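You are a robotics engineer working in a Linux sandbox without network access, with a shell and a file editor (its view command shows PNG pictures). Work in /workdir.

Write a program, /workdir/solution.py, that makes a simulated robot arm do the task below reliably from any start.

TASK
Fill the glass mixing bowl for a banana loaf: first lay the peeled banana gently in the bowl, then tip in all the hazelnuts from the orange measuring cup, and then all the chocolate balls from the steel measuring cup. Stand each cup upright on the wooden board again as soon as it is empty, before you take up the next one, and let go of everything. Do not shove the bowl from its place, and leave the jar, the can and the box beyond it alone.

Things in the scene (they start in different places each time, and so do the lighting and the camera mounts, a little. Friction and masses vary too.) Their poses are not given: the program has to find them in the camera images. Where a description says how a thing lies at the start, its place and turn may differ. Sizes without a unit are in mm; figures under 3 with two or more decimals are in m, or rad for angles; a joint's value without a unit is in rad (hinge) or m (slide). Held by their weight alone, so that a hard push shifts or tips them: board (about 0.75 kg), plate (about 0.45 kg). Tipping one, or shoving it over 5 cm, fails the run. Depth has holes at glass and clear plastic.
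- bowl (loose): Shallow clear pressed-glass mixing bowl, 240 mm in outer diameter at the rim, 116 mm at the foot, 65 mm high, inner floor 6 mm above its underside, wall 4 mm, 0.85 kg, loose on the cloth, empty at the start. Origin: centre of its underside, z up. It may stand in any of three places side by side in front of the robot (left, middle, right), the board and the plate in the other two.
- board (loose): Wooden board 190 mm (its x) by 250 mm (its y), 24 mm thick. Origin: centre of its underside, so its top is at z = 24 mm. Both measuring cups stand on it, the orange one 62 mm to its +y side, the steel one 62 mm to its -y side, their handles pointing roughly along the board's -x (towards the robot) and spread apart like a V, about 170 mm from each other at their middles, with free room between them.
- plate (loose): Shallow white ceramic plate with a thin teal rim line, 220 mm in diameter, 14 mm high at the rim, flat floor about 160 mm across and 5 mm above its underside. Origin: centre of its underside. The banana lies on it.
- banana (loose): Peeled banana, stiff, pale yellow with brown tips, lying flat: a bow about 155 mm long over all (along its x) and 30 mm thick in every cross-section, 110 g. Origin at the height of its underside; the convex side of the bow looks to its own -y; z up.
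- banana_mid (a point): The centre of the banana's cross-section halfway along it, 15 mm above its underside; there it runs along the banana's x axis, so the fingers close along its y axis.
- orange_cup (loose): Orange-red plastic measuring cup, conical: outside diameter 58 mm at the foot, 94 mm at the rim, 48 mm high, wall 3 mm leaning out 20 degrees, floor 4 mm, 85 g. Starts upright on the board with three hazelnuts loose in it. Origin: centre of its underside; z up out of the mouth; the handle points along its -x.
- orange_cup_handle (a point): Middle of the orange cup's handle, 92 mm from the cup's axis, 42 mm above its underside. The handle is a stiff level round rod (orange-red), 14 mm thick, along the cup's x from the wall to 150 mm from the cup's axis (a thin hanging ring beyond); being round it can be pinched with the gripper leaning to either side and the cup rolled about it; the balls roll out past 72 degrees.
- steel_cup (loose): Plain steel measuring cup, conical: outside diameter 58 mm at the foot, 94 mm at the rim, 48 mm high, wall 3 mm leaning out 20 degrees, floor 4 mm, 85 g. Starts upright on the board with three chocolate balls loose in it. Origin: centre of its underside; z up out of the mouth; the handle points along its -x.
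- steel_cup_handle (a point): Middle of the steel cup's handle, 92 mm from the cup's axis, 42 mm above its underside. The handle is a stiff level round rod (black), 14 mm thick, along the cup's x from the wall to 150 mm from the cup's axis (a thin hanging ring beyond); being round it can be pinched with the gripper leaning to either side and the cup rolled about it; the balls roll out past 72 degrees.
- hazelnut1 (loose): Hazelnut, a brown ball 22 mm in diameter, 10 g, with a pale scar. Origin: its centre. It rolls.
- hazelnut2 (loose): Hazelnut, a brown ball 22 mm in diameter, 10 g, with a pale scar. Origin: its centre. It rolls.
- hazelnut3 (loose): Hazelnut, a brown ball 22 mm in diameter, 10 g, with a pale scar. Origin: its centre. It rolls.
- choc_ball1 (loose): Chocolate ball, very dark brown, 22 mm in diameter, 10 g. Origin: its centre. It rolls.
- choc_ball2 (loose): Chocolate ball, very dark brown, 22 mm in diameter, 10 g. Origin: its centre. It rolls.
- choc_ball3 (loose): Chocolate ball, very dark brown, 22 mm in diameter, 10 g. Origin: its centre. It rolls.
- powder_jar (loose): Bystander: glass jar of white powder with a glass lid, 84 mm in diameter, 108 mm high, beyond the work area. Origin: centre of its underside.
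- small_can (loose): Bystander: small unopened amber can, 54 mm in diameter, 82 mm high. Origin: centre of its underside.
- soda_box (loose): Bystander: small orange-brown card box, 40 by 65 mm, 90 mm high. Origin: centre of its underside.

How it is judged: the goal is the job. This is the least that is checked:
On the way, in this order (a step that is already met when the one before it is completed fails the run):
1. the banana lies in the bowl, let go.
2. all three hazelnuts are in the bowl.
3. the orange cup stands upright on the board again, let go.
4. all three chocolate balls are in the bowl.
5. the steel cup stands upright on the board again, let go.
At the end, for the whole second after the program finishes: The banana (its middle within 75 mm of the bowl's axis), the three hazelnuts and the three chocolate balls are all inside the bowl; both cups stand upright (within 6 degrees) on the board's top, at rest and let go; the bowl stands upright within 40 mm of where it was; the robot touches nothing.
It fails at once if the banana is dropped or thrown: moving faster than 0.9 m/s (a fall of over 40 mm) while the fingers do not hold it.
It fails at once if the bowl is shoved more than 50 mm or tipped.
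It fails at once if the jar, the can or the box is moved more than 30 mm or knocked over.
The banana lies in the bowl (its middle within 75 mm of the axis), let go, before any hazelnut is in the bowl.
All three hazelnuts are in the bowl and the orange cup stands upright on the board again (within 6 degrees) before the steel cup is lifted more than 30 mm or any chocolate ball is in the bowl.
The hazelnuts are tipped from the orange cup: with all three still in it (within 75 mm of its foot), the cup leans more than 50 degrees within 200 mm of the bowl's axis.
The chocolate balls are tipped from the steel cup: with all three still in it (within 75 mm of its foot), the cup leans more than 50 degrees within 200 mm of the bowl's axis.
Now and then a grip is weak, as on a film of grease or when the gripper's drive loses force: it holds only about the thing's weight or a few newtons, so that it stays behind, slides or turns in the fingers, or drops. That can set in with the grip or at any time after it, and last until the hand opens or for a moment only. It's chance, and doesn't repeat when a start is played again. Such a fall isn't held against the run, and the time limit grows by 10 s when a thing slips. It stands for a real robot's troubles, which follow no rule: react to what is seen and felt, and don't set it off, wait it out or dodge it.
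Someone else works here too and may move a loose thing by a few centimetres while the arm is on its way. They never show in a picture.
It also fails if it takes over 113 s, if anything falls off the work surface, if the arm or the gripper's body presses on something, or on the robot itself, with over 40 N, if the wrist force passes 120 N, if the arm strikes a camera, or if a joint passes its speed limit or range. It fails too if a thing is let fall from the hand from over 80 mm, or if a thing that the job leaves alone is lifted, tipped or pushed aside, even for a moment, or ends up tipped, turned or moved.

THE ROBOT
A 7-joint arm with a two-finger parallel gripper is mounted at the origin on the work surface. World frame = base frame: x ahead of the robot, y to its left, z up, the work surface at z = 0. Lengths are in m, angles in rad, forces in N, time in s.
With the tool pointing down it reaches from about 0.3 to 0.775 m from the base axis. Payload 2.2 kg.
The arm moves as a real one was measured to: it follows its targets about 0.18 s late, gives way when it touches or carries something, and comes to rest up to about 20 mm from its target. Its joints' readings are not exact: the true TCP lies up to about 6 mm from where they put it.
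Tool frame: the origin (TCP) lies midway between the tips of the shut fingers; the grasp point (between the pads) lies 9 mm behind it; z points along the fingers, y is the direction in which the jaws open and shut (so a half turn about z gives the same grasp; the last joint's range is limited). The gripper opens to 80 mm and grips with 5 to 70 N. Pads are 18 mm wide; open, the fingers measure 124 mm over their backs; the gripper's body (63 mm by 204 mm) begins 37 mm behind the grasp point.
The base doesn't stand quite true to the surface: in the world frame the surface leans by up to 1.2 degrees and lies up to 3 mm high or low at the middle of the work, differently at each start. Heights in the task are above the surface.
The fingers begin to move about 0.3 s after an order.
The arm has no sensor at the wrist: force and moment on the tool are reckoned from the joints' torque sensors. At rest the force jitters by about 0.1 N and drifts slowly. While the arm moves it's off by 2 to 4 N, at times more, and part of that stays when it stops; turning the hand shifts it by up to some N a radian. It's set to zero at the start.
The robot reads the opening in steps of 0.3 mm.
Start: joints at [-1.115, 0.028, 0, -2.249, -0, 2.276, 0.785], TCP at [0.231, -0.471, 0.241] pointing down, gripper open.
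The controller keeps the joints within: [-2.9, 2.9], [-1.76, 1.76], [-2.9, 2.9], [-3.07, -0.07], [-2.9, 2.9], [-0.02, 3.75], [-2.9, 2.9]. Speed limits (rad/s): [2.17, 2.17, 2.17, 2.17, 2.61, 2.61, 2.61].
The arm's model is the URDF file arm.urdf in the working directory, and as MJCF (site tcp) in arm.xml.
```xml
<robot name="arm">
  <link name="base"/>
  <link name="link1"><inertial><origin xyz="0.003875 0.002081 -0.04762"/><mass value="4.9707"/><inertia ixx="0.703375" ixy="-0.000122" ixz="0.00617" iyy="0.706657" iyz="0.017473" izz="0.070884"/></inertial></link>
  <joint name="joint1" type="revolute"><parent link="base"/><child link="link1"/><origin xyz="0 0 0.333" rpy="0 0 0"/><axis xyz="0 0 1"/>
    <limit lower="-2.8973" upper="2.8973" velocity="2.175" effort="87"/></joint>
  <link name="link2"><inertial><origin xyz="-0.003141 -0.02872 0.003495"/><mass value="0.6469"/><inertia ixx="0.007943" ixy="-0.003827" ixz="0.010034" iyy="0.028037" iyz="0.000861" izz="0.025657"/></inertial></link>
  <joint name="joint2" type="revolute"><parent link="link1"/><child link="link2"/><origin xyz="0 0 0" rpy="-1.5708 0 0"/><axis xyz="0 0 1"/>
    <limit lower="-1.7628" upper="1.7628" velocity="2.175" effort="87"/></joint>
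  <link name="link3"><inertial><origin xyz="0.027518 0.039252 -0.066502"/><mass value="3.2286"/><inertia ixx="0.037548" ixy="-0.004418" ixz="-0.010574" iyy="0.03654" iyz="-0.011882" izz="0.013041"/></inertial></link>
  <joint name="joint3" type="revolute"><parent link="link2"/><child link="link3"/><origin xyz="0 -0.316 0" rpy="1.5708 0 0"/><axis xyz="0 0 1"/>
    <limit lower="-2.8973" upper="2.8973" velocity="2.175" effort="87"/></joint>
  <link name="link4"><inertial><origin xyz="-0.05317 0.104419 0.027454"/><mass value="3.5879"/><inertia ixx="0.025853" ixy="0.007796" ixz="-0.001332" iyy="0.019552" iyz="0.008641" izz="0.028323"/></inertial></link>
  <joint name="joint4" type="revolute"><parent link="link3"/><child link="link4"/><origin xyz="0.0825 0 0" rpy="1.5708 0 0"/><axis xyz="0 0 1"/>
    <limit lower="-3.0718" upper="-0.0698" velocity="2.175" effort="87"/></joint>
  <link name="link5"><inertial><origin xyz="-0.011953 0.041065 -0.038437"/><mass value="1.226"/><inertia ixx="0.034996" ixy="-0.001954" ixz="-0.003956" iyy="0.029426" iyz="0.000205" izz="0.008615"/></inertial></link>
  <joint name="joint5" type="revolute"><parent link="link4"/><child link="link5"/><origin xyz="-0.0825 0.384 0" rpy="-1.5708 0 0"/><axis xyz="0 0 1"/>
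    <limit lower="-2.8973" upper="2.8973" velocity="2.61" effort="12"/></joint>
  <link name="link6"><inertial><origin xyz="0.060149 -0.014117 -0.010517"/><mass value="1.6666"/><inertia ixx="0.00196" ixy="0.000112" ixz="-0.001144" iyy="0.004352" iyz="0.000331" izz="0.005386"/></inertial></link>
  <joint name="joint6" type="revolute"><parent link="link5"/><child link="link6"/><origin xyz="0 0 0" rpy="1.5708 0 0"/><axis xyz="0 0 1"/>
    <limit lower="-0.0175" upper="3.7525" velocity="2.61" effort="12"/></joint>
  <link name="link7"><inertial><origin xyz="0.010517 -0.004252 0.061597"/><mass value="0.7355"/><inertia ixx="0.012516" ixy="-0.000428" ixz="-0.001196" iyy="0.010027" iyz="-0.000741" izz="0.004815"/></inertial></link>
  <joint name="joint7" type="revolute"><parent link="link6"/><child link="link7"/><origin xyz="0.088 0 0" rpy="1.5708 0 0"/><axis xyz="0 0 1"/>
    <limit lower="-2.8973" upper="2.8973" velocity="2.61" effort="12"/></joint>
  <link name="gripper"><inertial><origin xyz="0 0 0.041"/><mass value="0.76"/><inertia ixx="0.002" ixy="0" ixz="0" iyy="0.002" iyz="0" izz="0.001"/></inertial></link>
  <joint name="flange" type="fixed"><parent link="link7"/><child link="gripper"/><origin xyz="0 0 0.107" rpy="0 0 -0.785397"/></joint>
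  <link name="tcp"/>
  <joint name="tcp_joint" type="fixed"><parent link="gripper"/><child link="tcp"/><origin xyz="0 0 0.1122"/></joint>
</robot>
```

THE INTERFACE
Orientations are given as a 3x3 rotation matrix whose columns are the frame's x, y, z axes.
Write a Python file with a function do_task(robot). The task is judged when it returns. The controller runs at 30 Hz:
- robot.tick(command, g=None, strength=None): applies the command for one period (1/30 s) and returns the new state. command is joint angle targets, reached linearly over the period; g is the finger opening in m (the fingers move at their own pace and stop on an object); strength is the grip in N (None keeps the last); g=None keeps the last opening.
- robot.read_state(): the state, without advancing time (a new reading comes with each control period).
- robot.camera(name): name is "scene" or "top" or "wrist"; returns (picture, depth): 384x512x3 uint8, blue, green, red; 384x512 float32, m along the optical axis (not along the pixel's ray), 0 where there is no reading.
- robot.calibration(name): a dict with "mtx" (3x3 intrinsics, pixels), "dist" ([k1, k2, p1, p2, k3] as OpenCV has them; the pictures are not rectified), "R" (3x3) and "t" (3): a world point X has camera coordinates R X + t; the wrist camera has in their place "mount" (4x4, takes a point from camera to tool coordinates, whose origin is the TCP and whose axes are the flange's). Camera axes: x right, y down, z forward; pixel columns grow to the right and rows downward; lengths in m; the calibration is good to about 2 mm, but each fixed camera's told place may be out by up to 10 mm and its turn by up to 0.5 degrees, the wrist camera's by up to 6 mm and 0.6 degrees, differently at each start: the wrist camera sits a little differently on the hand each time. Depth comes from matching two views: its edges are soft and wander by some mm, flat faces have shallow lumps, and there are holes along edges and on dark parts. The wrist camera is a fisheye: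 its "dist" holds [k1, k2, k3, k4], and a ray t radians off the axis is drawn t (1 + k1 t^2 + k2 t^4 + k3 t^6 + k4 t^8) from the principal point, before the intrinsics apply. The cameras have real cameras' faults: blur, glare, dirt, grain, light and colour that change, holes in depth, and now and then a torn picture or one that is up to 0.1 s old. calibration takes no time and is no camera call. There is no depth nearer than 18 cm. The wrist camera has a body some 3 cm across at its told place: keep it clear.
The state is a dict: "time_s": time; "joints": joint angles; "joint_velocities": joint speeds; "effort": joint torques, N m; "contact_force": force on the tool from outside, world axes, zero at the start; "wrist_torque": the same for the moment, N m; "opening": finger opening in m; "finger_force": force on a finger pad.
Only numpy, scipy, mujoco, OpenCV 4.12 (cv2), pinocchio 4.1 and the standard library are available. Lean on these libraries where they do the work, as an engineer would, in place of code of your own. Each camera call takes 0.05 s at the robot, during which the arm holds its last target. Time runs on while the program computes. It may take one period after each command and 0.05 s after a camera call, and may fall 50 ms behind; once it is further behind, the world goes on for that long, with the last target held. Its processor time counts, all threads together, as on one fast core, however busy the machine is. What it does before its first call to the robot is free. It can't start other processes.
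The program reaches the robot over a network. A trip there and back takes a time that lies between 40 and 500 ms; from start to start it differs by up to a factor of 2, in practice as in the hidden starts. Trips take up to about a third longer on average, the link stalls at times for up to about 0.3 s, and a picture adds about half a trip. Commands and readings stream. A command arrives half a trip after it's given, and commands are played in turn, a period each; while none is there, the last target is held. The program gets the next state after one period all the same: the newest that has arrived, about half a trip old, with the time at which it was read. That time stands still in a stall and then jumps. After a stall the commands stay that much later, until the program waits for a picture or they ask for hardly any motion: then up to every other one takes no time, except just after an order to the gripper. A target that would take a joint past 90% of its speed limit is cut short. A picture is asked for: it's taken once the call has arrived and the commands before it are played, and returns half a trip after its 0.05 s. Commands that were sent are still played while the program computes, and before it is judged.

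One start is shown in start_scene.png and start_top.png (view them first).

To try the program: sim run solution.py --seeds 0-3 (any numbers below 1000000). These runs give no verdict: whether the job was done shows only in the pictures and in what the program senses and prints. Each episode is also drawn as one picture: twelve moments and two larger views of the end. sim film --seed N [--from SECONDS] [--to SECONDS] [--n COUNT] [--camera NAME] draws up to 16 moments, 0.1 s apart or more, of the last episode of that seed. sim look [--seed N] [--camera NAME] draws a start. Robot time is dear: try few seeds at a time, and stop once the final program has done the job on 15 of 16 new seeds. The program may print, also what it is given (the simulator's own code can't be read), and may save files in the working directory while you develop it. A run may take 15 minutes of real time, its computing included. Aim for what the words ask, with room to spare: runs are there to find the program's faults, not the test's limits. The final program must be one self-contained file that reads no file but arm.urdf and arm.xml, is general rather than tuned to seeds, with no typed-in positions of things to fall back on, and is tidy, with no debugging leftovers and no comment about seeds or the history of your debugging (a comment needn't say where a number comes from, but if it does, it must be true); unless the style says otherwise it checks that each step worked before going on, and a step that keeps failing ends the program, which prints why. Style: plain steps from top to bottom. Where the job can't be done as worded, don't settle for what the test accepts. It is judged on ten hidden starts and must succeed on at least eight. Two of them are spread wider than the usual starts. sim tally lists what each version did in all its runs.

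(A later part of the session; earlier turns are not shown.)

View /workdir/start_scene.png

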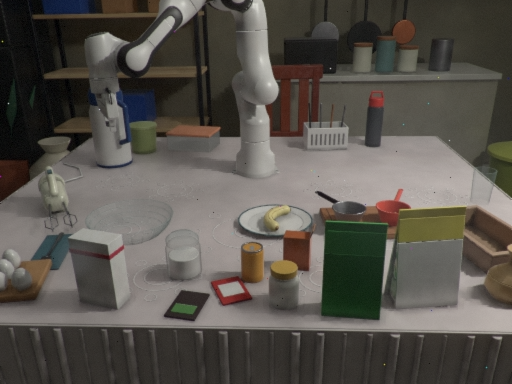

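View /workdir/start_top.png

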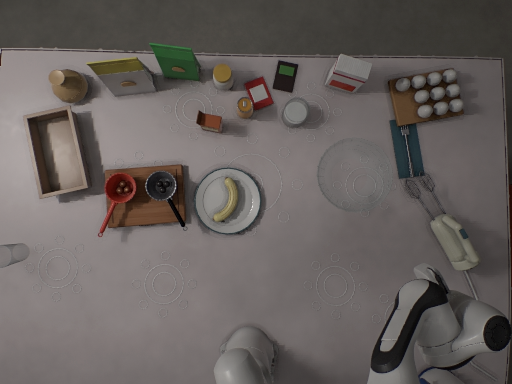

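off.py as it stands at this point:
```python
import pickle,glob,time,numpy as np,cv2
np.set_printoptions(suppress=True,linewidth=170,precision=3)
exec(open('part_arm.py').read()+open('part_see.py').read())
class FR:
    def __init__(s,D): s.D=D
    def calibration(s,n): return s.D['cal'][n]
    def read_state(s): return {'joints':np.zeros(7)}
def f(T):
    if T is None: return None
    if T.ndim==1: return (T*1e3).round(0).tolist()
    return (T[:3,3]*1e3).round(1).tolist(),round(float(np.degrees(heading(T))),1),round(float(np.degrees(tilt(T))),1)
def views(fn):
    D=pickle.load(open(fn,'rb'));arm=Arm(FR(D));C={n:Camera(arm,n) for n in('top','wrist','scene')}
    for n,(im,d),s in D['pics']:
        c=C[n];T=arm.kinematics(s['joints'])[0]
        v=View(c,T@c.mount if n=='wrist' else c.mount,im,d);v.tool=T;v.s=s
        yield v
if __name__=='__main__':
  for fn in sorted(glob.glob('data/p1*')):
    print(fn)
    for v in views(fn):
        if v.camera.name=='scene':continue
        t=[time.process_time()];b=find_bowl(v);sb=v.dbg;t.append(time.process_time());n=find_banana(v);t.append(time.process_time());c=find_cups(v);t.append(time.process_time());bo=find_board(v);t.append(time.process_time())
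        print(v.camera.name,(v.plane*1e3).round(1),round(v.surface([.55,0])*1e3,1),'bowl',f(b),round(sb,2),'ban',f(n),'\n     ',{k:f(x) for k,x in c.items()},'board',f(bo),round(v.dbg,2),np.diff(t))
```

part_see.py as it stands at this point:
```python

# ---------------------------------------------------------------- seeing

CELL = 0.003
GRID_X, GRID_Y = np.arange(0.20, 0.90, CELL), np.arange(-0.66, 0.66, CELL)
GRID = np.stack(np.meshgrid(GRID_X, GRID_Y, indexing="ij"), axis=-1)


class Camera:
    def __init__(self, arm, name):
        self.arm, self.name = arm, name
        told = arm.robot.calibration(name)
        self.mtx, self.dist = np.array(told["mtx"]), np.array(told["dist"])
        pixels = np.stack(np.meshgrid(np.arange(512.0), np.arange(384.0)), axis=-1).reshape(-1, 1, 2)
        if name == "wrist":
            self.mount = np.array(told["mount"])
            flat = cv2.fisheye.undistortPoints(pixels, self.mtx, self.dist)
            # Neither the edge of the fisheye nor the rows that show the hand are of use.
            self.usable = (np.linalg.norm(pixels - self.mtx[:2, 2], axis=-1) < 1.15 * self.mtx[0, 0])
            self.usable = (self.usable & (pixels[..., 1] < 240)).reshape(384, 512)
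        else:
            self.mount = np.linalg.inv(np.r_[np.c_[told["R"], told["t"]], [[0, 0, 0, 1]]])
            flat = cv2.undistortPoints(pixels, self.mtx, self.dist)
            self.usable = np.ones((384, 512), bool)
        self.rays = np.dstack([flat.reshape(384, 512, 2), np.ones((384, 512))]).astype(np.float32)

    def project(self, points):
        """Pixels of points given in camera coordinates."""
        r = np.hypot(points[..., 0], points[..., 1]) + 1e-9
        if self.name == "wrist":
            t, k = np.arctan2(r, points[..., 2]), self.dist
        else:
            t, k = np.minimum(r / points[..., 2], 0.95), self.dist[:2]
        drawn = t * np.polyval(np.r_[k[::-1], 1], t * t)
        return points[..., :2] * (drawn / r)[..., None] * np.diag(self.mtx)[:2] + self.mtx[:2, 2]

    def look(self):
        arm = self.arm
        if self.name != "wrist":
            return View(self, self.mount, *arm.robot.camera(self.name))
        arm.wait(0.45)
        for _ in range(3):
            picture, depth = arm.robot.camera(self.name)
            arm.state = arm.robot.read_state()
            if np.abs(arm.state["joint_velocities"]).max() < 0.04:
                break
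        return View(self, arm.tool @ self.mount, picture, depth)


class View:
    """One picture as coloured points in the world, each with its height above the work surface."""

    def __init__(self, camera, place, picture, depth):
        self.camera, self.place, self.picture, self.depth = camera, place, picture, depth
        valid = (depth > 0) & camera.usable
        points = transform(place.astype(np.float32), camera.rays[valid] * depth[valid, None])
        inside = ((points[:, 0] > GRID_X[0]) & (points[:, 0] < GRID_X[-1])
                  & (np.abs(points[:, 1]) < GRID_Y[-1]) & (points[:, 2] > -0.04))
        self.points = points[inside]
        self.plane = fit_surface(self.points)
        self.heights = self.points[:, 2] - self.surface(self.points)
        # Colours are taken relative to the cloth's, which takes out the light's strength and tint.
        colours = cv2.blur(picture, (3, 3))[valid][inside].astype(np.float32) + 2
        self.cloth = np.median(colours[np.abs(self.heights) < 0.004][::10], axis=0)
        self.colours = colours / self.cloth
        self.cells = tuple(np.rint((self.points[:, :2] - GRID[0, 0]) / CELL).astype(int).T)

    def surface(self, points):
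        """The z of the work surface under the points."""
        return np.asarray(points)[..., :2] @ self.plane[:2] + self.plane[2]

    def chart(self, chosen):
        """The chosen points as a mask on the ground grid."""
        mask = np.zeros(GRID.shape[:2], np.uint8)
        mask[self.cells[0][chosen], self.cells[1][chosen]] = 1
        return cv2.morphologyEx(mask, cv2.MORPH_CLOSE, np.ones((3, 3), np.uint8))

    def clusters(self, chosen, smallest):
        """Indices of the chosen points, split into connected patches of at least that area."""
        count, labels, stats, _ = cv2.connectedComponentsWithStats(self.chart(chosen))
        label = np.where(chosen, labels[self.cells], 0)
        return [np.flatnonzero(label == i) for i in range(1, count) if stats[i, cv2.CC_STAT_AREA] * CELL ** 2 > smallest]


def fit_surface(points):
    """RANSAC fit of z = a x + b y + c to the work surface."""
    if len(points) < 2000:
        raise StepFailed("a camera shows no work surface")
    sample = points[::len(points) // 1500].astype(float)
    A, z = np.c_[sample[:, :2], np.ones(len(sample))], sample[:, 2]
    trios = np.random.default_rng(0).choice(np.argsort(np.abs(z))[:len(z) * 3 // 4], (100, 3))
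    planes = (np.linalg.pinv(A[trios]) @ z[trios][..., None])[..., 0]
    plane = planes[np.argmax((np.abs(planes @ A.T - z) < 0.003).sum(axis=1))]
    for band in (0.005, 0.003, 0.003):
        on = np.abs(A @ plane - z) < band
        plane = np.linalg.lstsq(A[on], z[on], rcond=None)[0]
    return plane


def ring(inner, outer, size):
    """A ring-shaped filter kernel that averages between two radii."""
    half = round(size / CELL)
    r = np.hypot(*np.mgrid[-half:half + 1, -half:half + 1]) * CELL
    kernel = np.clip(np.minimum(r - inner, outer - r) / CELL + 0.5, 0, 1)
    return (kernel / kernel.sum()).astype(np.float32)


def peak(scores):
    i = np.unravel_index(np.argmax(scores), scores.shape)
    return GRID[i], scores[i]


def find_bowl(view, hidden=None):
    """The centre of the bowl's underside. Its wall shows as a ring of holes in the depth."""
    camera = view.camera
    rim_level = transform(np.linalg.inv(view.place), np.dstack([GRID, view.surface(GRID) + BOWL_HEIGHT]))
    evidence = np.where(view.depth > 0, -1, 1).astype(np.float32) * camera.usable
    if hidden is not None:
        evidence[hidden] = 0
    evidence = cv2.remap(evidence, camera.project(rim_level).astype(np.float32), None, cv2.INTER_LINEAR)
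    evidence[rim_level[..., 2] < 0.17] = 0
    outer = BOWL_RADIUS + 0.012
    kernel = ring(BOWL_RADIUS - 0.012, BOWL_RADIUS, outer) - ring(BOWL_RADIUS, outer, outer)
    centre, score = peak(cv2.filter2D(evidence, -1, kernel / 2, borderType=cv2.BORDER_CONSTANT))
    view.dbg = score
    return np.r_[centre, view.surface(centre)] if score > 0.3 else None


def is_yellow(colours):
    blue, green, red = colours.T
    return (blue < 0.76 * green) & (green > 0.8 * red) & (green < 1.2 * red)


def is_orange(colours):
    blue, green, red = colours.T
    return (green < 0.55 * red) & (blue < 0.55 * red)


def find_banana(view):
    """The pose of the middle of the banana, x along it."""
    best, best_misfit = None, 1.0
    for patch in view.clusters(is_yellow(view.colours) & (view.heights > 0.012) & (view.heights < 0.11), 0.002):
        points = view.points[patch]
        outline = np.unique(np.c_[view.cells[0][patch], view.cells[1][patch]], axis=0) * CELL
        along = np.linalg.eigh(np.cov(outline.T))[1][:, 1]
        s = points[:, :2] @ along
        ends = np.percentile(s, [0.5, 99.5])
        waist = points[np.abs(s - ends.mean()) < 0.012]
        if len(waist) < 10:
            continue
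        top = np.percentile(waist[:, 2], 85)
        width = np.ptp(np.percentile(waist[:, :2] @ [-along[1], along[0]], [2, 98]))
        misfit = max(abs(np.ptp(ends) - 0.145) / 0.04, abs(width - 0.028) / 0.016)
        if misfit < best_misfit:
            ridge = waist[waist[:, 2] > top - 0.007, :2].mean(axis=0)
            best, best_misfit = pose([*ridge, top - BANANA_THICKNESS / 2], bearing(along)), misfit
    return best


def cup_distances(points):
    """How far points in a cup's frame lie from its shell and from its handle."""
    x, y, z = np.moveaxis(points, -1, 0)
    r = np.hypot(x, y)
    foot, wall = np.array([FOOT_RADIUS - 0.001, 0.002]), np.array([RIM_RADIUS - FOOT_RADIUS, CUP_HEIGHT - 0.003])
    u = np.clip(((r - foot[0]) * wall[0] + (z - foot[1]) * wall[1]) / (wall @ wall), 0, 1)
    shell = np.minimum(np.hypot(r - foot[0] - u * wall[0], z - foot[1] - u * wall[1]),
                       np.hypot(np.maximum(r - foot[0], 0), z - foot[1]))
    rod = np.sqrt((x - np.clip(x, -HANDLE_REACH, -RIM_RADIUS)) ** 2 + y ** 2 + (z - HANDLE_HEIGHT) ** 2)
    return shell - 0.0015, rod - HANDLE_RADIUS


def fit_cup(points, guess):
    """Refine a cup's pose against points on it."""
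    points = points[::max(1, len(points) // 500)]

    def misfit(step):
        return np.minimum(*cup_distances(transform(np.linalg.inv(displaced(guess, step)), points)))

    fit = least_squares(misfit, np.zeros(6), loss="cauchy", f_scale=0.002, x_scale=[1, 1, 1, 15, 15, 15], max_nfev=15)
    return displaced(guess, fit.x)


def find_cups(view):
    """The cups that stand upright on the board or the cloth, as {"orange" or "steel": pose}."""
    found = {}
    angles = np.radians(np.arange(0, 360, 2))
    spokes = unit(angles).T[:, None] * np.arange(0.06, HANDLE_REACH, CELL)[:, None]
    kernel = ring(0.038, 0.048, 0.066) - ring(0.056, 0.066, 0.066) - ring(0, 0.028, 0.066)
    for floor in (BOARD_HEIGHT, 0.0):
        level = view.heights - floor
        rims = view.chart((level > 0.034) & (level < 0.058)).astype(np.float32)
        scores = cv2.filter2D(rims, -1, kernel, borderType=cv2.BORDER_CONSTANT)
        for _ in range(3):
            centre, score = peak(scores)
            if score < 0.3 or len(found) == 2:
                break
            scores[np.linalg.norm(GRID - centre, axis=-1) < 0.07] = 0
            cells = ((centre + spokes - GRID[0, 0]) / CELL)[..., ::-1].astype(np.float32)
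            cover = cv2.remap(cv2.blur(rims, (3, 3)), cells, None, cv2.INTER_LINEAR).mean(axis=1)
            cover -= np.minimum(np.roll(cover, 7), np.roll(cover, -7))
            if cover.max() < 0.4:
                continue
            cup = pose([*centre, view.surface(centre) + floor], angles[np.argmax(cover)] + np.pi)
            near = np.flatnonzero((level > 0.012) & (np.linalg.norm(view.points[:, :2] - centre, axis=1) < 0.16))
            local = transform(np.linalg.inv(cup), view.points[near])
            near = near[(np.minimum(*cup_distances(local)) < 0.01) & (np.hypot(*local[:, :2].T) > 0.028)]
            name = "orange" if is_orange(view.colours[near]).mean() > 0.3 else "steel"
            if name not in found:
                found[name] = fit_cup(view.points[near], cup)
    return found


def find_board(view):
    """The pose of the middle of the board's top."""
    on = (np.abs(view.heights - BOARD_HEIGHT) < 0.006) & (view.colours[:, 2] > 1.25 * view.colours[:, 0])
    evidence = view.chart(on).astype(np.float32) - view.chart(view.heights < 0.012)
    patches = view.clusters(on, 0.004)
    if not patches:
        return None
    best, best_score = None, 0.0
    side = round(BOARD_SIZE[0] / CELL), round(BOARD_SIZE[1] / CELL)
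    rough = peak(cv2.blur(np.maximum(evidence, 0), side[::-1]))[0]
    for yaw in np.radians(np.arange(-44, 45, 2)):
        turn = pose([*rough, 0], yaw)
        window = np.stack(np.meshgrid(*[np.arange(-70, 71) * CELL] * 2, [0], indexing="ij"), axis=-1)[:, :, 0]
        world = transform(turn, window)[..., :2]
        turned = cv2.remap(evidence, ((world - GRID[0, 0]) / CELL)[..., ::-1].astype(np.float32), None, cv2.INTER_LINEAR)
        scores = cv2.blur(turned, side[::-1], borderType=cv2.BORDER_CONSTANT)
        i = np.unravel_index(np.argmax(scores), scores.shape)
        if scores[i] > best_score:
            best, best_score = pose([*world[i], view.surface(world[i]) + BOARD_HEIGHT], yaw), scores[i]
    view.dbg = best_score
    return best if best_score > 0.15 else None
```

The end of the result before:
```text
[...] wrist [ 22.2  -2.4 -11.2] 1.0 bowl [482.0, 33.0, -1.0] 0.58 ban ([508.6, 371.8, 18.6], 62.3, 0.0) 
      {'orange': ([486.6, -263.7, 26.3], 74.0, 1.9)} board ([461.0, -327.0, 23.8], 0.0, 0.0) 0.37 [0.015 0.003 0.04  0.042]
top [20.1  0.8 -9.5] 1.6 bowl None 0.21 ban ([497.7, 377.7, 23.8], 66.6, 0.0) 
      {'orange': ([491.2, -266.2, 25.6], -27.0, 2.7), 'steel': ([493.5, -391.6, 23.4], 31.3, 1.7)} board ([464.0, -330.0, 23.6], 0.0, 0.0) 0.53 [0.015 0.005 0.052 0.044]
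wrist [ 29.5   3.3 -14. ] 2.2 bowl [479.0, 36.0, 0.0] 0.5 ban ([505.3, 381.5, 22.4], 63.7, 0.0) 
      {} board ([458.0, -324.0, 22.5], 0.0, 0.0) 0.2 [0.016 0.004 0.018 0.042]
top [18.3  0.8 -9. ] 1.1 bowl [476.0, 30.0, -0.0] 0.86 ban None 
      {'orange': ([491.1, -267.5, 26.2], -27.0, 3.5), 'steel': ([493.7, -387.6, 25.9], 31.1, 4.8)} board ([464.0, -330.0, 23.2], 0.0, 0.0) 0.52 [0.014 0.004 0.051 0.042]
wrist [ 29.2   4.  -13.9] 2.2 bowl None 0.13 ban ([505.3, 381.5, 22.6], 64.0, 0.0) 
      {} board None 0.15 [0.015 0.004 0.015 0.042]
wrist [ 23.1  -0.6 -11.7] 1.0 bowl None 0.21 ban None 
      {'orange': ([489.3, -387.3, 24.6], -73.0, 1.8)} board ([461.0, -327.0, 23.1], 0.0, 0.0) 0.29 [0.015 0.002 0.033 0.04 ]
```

```bash
cd /workdir; python3 - <<'E'
s=open('part_see.py').read()
s=s.replace("""        inside = ((points[:, 0] > GRID_X[0]) & (points[:, 0] < GRID_X[-1])
                  & (np.abs(points[:, 1]) < GRID_Y[-1]) & (points[:, 2] > -0.04))""",
"""        inside = ((points[:, 0] > GRID_X[0]) & (np.hypot(points[:, 0], points[:, 1]) < GRID_X[-1])
                  & (np.abs(points[:, 1]) < GRID_Y[-1]) & (points[:, 2] > -0.04))""").replace("0.20, 0.90","0.20, 0.86")
s=s.replace("cover -= np.minimum(np.roll(cover, 7), np.roll(cover, -7))","cover -= np.maximum(np.roll(cover, 7), np.roll(cover, -7))")
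open('part_see.py','w').write(s)
E
cat > part_task.py <<'E'

PINCH = hand_down([-PINCH_REACH, 0, HANDLE_HEIGHT], 0, PINCH_LEAN) @ pose([0, 0, PAD_DEPTH])

def do_task(robot):
    arm = Arm(robot)
    top, wrist = Camera(arm, "top"), Camera(arm, "wrist")
    def P(*a): print(round(arm.state['time_s'],1),*a)
    def f(T): return (T[:3,3]*1e3).round(1).tolist(),round(float(np.degrees(heading(T))),1),round(float(np.degrees(tilt(T))),1)
    view = top.look()
    bowl, banana, cups = find_bowl(view), find_banana(view), find_cups(view)
    def grasp_yaw(b):
        return bearing(b[:3,3]) + wrap(2*(heading(b)-bearing(b[:3,3])))/2
    yaw = grasp_yaw(banana)
    arm.set_fingers(0.065)
    arm.move(hand_down(banana[:3,3]+[*(-0.03*unit(yaw)),0.19],yaw),0.55)
    view = wrist.look(); banana=find_banana(view); P('banana',f(banana))
    yaw += wrap(2*(heading(banana)-yaw))/2
    G=hand_down(banana[:3,3]-[0,0,0.008],yaw)
    arm.follow(line(arm.target,raised(G,0.06))+line(raised(G,0.06),G),0.25)
    arm.settle();P('err',difference(arm.tool,G).round(4))
    r=arm.touch_down(0.025);P('touch',r,difference(arm.tool,G).round(4),arm.state['contact_force'])
    arm.reach(G);P('err',difference(arm.tool,G).round(4))
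    wrist.look()
    P('closed',arm.close(25),arm.state['finger_force']);arm.load=1.1
    arm.move(raised(G,0.12),0.3)
    wrist.look()
    yaw2=yaw+bearing(bowl)-bearing(banana[:3,3])
    arm.move(hand_down(bowl+[*(-0.02*unit(yaw2)),0.19],yaw2))
    view=wrist.look();bowl=find_bowl(view);P('bowl',bowl,view.dbg)
    G=hand_down(bowl+[0,0,0.055],yaw2)
    arm.reach(G)
    r=arm.touch_down(0.055);P('touch',r,(arm.tool[:3,3]-bowl).round(4),arm.state['contact_force'])
    wrist.look()
    arm.release(0.05);P('released')
    arm.move(raised(G,0.15))
    view=wrist.look();P('banana',f(find_banana(view)),find_bowl(view))
    for name in("orange","steel"):
        cup=cups[name];cup=pose(cup[:3,3],heading(cup))
        arm.set_fingers(0.06)
        arm.move(cup@PINCH@pose([0,0,-0.14]))
        view=wrist.look();cup=find_cups(view)[name];P(name,f(cup),f(find_board(view)))
        cup=pose(cup[:3,3],heading(cup));G=cup@PINCH
        A=G@pose([0,0,-0.05])
        arm.follow(line(arm.target,A)+line(A,G),0.25);arm.settle();P('err',difference(arm.tool,G).round(4))
        arm.reach(G);P('err',difference(arm.tool,G).round(4))
        wrist.look()
        P('closed',arm.close(70),arm.state['finger_force']);arm.load=1.1
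        wrist.look()
        arm.move(raised(G,0.025),0.15)
        wrist.look()
        arm.move(raised(G,0.08),0.3)
        best=None
        for h in np.radians(np.arange(-120,121,15)):
            def at(p,z): return pose([*(bowl[:2]-0.02*unit(h)),bowl[2]+z],h,p)@pose([-RIM_RADIUS,0,-CUP_HEIGHT])@PINCH
            go=line(arm.target,at(0,0.152))
            tip=[at(p,0.075+max(0,0.048*np.cos(p)-0.018*np.sin(p))+0.029*max(0,1-p/0.7)) for p in np.linspace(0,POUR_ANGLE,17)]
            path=arm.plan(go+tip)
            if path is None: continue
            margin=np.minimum(path-arm.LOW,arm.HIGH-path).min()
            cost=np.abs(np.diff(path,axis=0)).max(axis=1).sum()+4*max(0,0.4-margin)
            P(round(np.degrees(h)),round(cost,2),round(margin,2),path[-1].round(2))
            if best is None or cost<best[0]: best=cost,go,tip
        _,go,tip=best
        arm.follow(go,0.35,1.2)
        wrist.look()
        arm.follow(tip[1:12],0.2,0.9);arm.follow(tip[12:],0.2,0.5);arm.wait(0.3)
        wrist.look();P('pour',difference(arm.tool,tip[-1]).round(4))
        arm.follow(tip[-2::-1]+line(tip[0],raised(G,0.09)),0.35,1.3)
        wrist.look()
        arm.reach(raised(G,0.008))
        r=arm.touch_down(0.016,force=3);P('touch',r,difference(arm.tool,G).round(4),arm.state['contact_force'])
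        arm.release(0.05)
        arm.move(G@pose([0,0,-0.14]))
        view=wrist.look();P({k:f(c) for k,c in find_cups(view).items()})
    top.look()
E
cat > devwrap.py <<'E'

_do_task=do_task
class _Rec:
    def __init__(s,r):
        s.r=r;s.D={'cal':{n:r.calibration(n) for n in('top','scene','wrist')},'log':[],'pics':[]}
    def calibration(s,n): return s.r.calibration(n)
    def read_state(s): return s.r.read_state()
    def tick(s,q,g=None,strength=None):
        st=s.r.tick(q,g,strength);s.D['log'].append((np.array(q),g,st));return st
    def camera(s,n):
        p=s.r.camera(n);s.D['pics'].append((n,p,s.r.read_state()));return p
def do_task(robot):
    import pickle,hashlib,traceback,time
    r=_Rec(robot);tag=hashlib.md5(np.array(r.D['cal']['top']['t']).tobytes()).hexdigest()[:4]
    try: _do_task(r)
    except Exception: print(traceback.format_exc())
    finally:
        fn=f'data/r_{int(time.time())%100000}_{tag}.pkl';print('END',round(robot.read_state()['time_s'],1),fn)
        pickle.dump(r.D,open(fn,'wb'))
E
cat > mk.sh <<'E'
cat part_arm.py part_see.py part_task.py > solution.py; cat solution.py devwrap.py > dev.py
E
cat > sheet.py <<'E'
import pickle,sys,cv2,numpy as np
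D=pickle.load(open(sys.argv[1],'rb'));sc=float(sys.argv[2]) if len(sys.argv)>2 else .6
I=[]
for i,(n,(im,d),s) in enumerate(D['pics']):
    im=np.clip((im/max(60,np.percentile(im,95)))**.7*220,0,255).astype('u1')
    im=cv2.resize(im,None,fx=sc,fy=sc,interpolation=cv2.INTER_AREA);cv2.putText(im,f"{i} t={s['time_s']:.1f}",(3,14),0,.5,(0,255,255));I.append(im)
if len(sys.argv)>3: I=[I[int(k)] for k in sys.argv[3].split(',')]
w=int(1600//I[0].shape[1])
while len(I)%w:I.append(I[0]*0)
cv2.imwrite('m.png',np.vstack([np.hstack(I[i:i+w]) for i in range(0,len(I),w)]))
E
sh mk.sh; sim run dev.py --seeds 1-2
```

```text
seed 1: ran (10.29 s, 0.05 s of it while the program computed)
  peaks (forces smoothed over 0.04 s; joint_speed as a share of its limit): {'wrist_N': 9.72, 'joint_speed': 0.47}
  printed:
    3.5 banana ([623.6, 234.6, 23.0], 170.1, 0.0)
    5.5 err [ 0.      0.0002  0.0046 -0.0003 -0.0006  0.002 ]
    6.7 touch True [ 0.0008  0.0005  0.0076  0.0031 -0.0023  0.0013] [-0.2404687   3.76910406  9.19477291]
    8.1 err [-0.0013 -0.0004  0.0012 -0.0004  0.002   0.0008]
    Traceback (most recent call last):
      File "/workdir/dev.py", line 575, in do_task
        try: _do_task(r)
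             ~~~~~~~~^^^
      File "/workdir/dev.py", line 508, in do_task
        wrist.look()
        ~~~~~~~~~~^^
      File "/workdir/dev.py", line 298, in look
        return View(self, arm.tool @ self.mount, picture, depth)
      File "/workdir/dev.py", line 311, in __init__
        self.plane = fit_surface(self.points)
                     ~~~~~~~~~~~^^^^^^^^^^^^^
      File "/workdir/dev.py", line 339, in fit_surface
        raise StepFailed("a camera shows no work surface")
    program.StepFailed: a camera shows no work surface
    
    END 8.9 data/r_26516_3205.pkl
seed 2: ran (10.7 s, 0.08 s of it while the program computed)
  peaks (forces smoothed over 0.04 s; joint_speed as a share of its limit): {'wrist_N': 13.31, 'joint_speed': 0.35}
  printed:
    3.2 banana ([474.9, -269.7, 18.5], -161.2, 0.0)
    5.1 err [-0.     -0.0023  0.005  -0.0051 -0.     -0.0024]
    6.5 touch True [-0.0001 -0.0022  0.008  -0.0023  0.0009 -0.0022] [-1.98378097  2.70205664 11.31654271]
    8.4 err [-0.0017  0.0021 -0.0051  0.0028  0.0037  0.0038]
    Traceback (most recent call last):
      File "/workdir/dev.py", line 575, in do_task
        try: _do_task(r)
             ~~~~~~~~^^^
      File "/workdir/dev.py", line 508, in do_task
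        wrist.look()
        ~~~~~~~~~~^^
      File "/workdir/dev.py", line 298, in look
        return View(self, arm.tool @ self.mount, picture, depth)
      File "/workdir/dev.py", line 311, in __init__
        self.plane = fit_surface(self.points)
                     ~~~~~~~~~~~^^^^^^^^^^^^^
      File "/workdir/dev.py", line 339, in fit_surface
        raise StepFailed("a camera shows no work surface")
    program.StepFailed: a camera shows no work surface
    
    END 9.3 data/r_26515_8aaf.pkl
seed 1 drawn, picture: /workdir/pics/film_8_1.png
seed 2 drawn, picture: /workdir/pics/film_8_2.png
2 run
```

```bash
cd /workdir; python3 - <<'E'
import re
s=open('part_task.py').read()
s=re.sub(r"(?m)^(\s+)wrist\.look\(\)",r"\1wrist.snap()",s)
s=s.replace("""    r=arm.touch_down(0.025);P('touch',r,difference(arm.tool,G).round(4),arm.state['contact_force'])\n""","")
open('part_task.py','w').write(s)
s=open('part_see.py').read()
a=s.index("    def look(self):");b=s.index("class View")
s=s[:a]+'''    def snap(self):
        """The camera's pose, its picture and its depth. The wrist camera waits for the arm to stop."""
        arm = self.arm
        if self.name != "wrist":
            return self.mount, *arm.robot.camera(self.name)
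        arm.wait(0.45)
        for _ in range(3):
            picture, depth = arm.robot.camera(self.name)
            arm.state = arm.robot.read_state()
            if np.abs(arm.state["joint_velocities"]).max() < 0.04:
                break
        return arm.tool @ self.mount, picture, depth

    def look(self):
        return View(self, *self.snap())


'''+s[b:]
open('part_see.py','w').write(s)
s=open('devwrap.py').read()
s=s.replace("s.D['log'].append((np.array(q),g,st))","s.D['log'].append((np.array(q),g,st,_ARM[0].q.copy()))").replace("_do_task=do_task","""_do_task=do_task
_ARM=[None];_ai=Arm.__init__
def _ni(s,r): _ARM[0]=s;_ai(s,r)
Arm.__init__=_ni""")
open('devwrap.py','w').write(s)
E
sh mk.sh; sim run dev.py --seeds 1-2
```

```text
seed 1: ran (26.42 s, 0.15 s of it while the program computed)
  peaks (forces smoothed over 0.04 s; joint_speed as a share of its limit): {'wrist_N': 7.06, 'joint_speed': 0.48}
  printed:
    3.5 banana ([623.5, 234.5, 23.1], 169.3, 0.0)
    5.5 err [ 0.0001  0.0001  0.0048 -0.0004 -0.0008  0.0016]
    7.1 err [-0.002  -0.001  -0.0024 -0.0015  0.0049  0.0006]
    8.8 closed 0.031506 23.90626718814019
    13.7 bowl [ 0.479      -0.396       0.00572386] 0.4865686
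    18.8 touch True [-0.0024  0.001   0.0189] [-2.43621994  0.7571426   6.45042736]
    20.2 released
    22.1 banana ([476.8, -399.9, 27.1], 111.5, 0.0) [ 0.479      -0.396       0.00555133]
    25.0 orange ([576.7, 20.0, 26.7], -24.5, 0.4) ([554.1, -44.9, 25.8], 2.0, 0.0)
    Traceback (most recent call last):
      File "/workdir/dev.py", line 581, in do_task
        try: _do_task(r)
             ~~~~~~~~^^^
      File "/workdir/dev.py", line 532, in do_task
        arm.follow(line(arm.target,A)+line(A,G),0.25);arm.settle();P('err',difference(arm.tool,G).round(4))
        ~~~~~~~~~~^^^^^^^^^^^^^^^^^^^^^^^^^^^^^^^^^^^
      File "/workdir/dev.py", line 181, in follow
        raise StepFailed(f"the arm cannot reach {np.round(poses[-1][:3, 3], 3)}")
    program.StepFailed: the arm cannot reach [0.509 0.051 0.061]
    
    END 25.0 data/r_26566_3205.pkl
seed 2: ran (24.06 s, 0.16 s of it while the program computed)
  peaks (forces smoothed over 0.04 s; joint_speed as a share of its limit): {'wrist_N': 6.95, 'joint_speed': 0.39}
  printed:
    3.3 banana ([474.6, -269.8, 18.7], -161.8, 0.0)
    5.2 err [ 0.0002 -0.0024  0.005  -0.0053 -0.0003 -0.0023]
    6.9 err [-0.0022  0.0007 -0.0026  0.0027  0.0057 -0.0005]
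    9.0 closed 0.030705 24.28623462561518
    14.1 bowl [0.572      0.366      0.00824104] 0.57843775
    18.4 touch True [-0.0007 -0.0005  0.0056] [-4.59878317  0.30492175  8.75212016]
    20.5 released
    Traceback (most recent call last):
      File "/workdir/dev.py", line 581, in do_task
        try: _do_task(r)
             ~~~~~~~~^^^
      File "/workdir/dev.py", line 524, in do_task
        view=wrist.look();P('banana',f(find_banana(view)),find_bowl(view))
                                     ~^^^^^^^^^^^^^^^^^^^
      File "/workdir/dev.py", line 497, in f
        def f(T): return (T[:3,3]*1e3).round(1).tolist(),round(float(np.degrees(heading(T))),1),round(float(np.degrees(tilt(T))),1)
                          ~^^^^^^
    TypeError: 'NoneType' object is not subscriptable
    
    END 22.6 data/r_26571_8aaf.pkl
seed 1 drawn, picture: /workdir/pics/film_10_1.png
seed 2 drawn, picture: /workdir/pics/film_10_2.png
2 run
```

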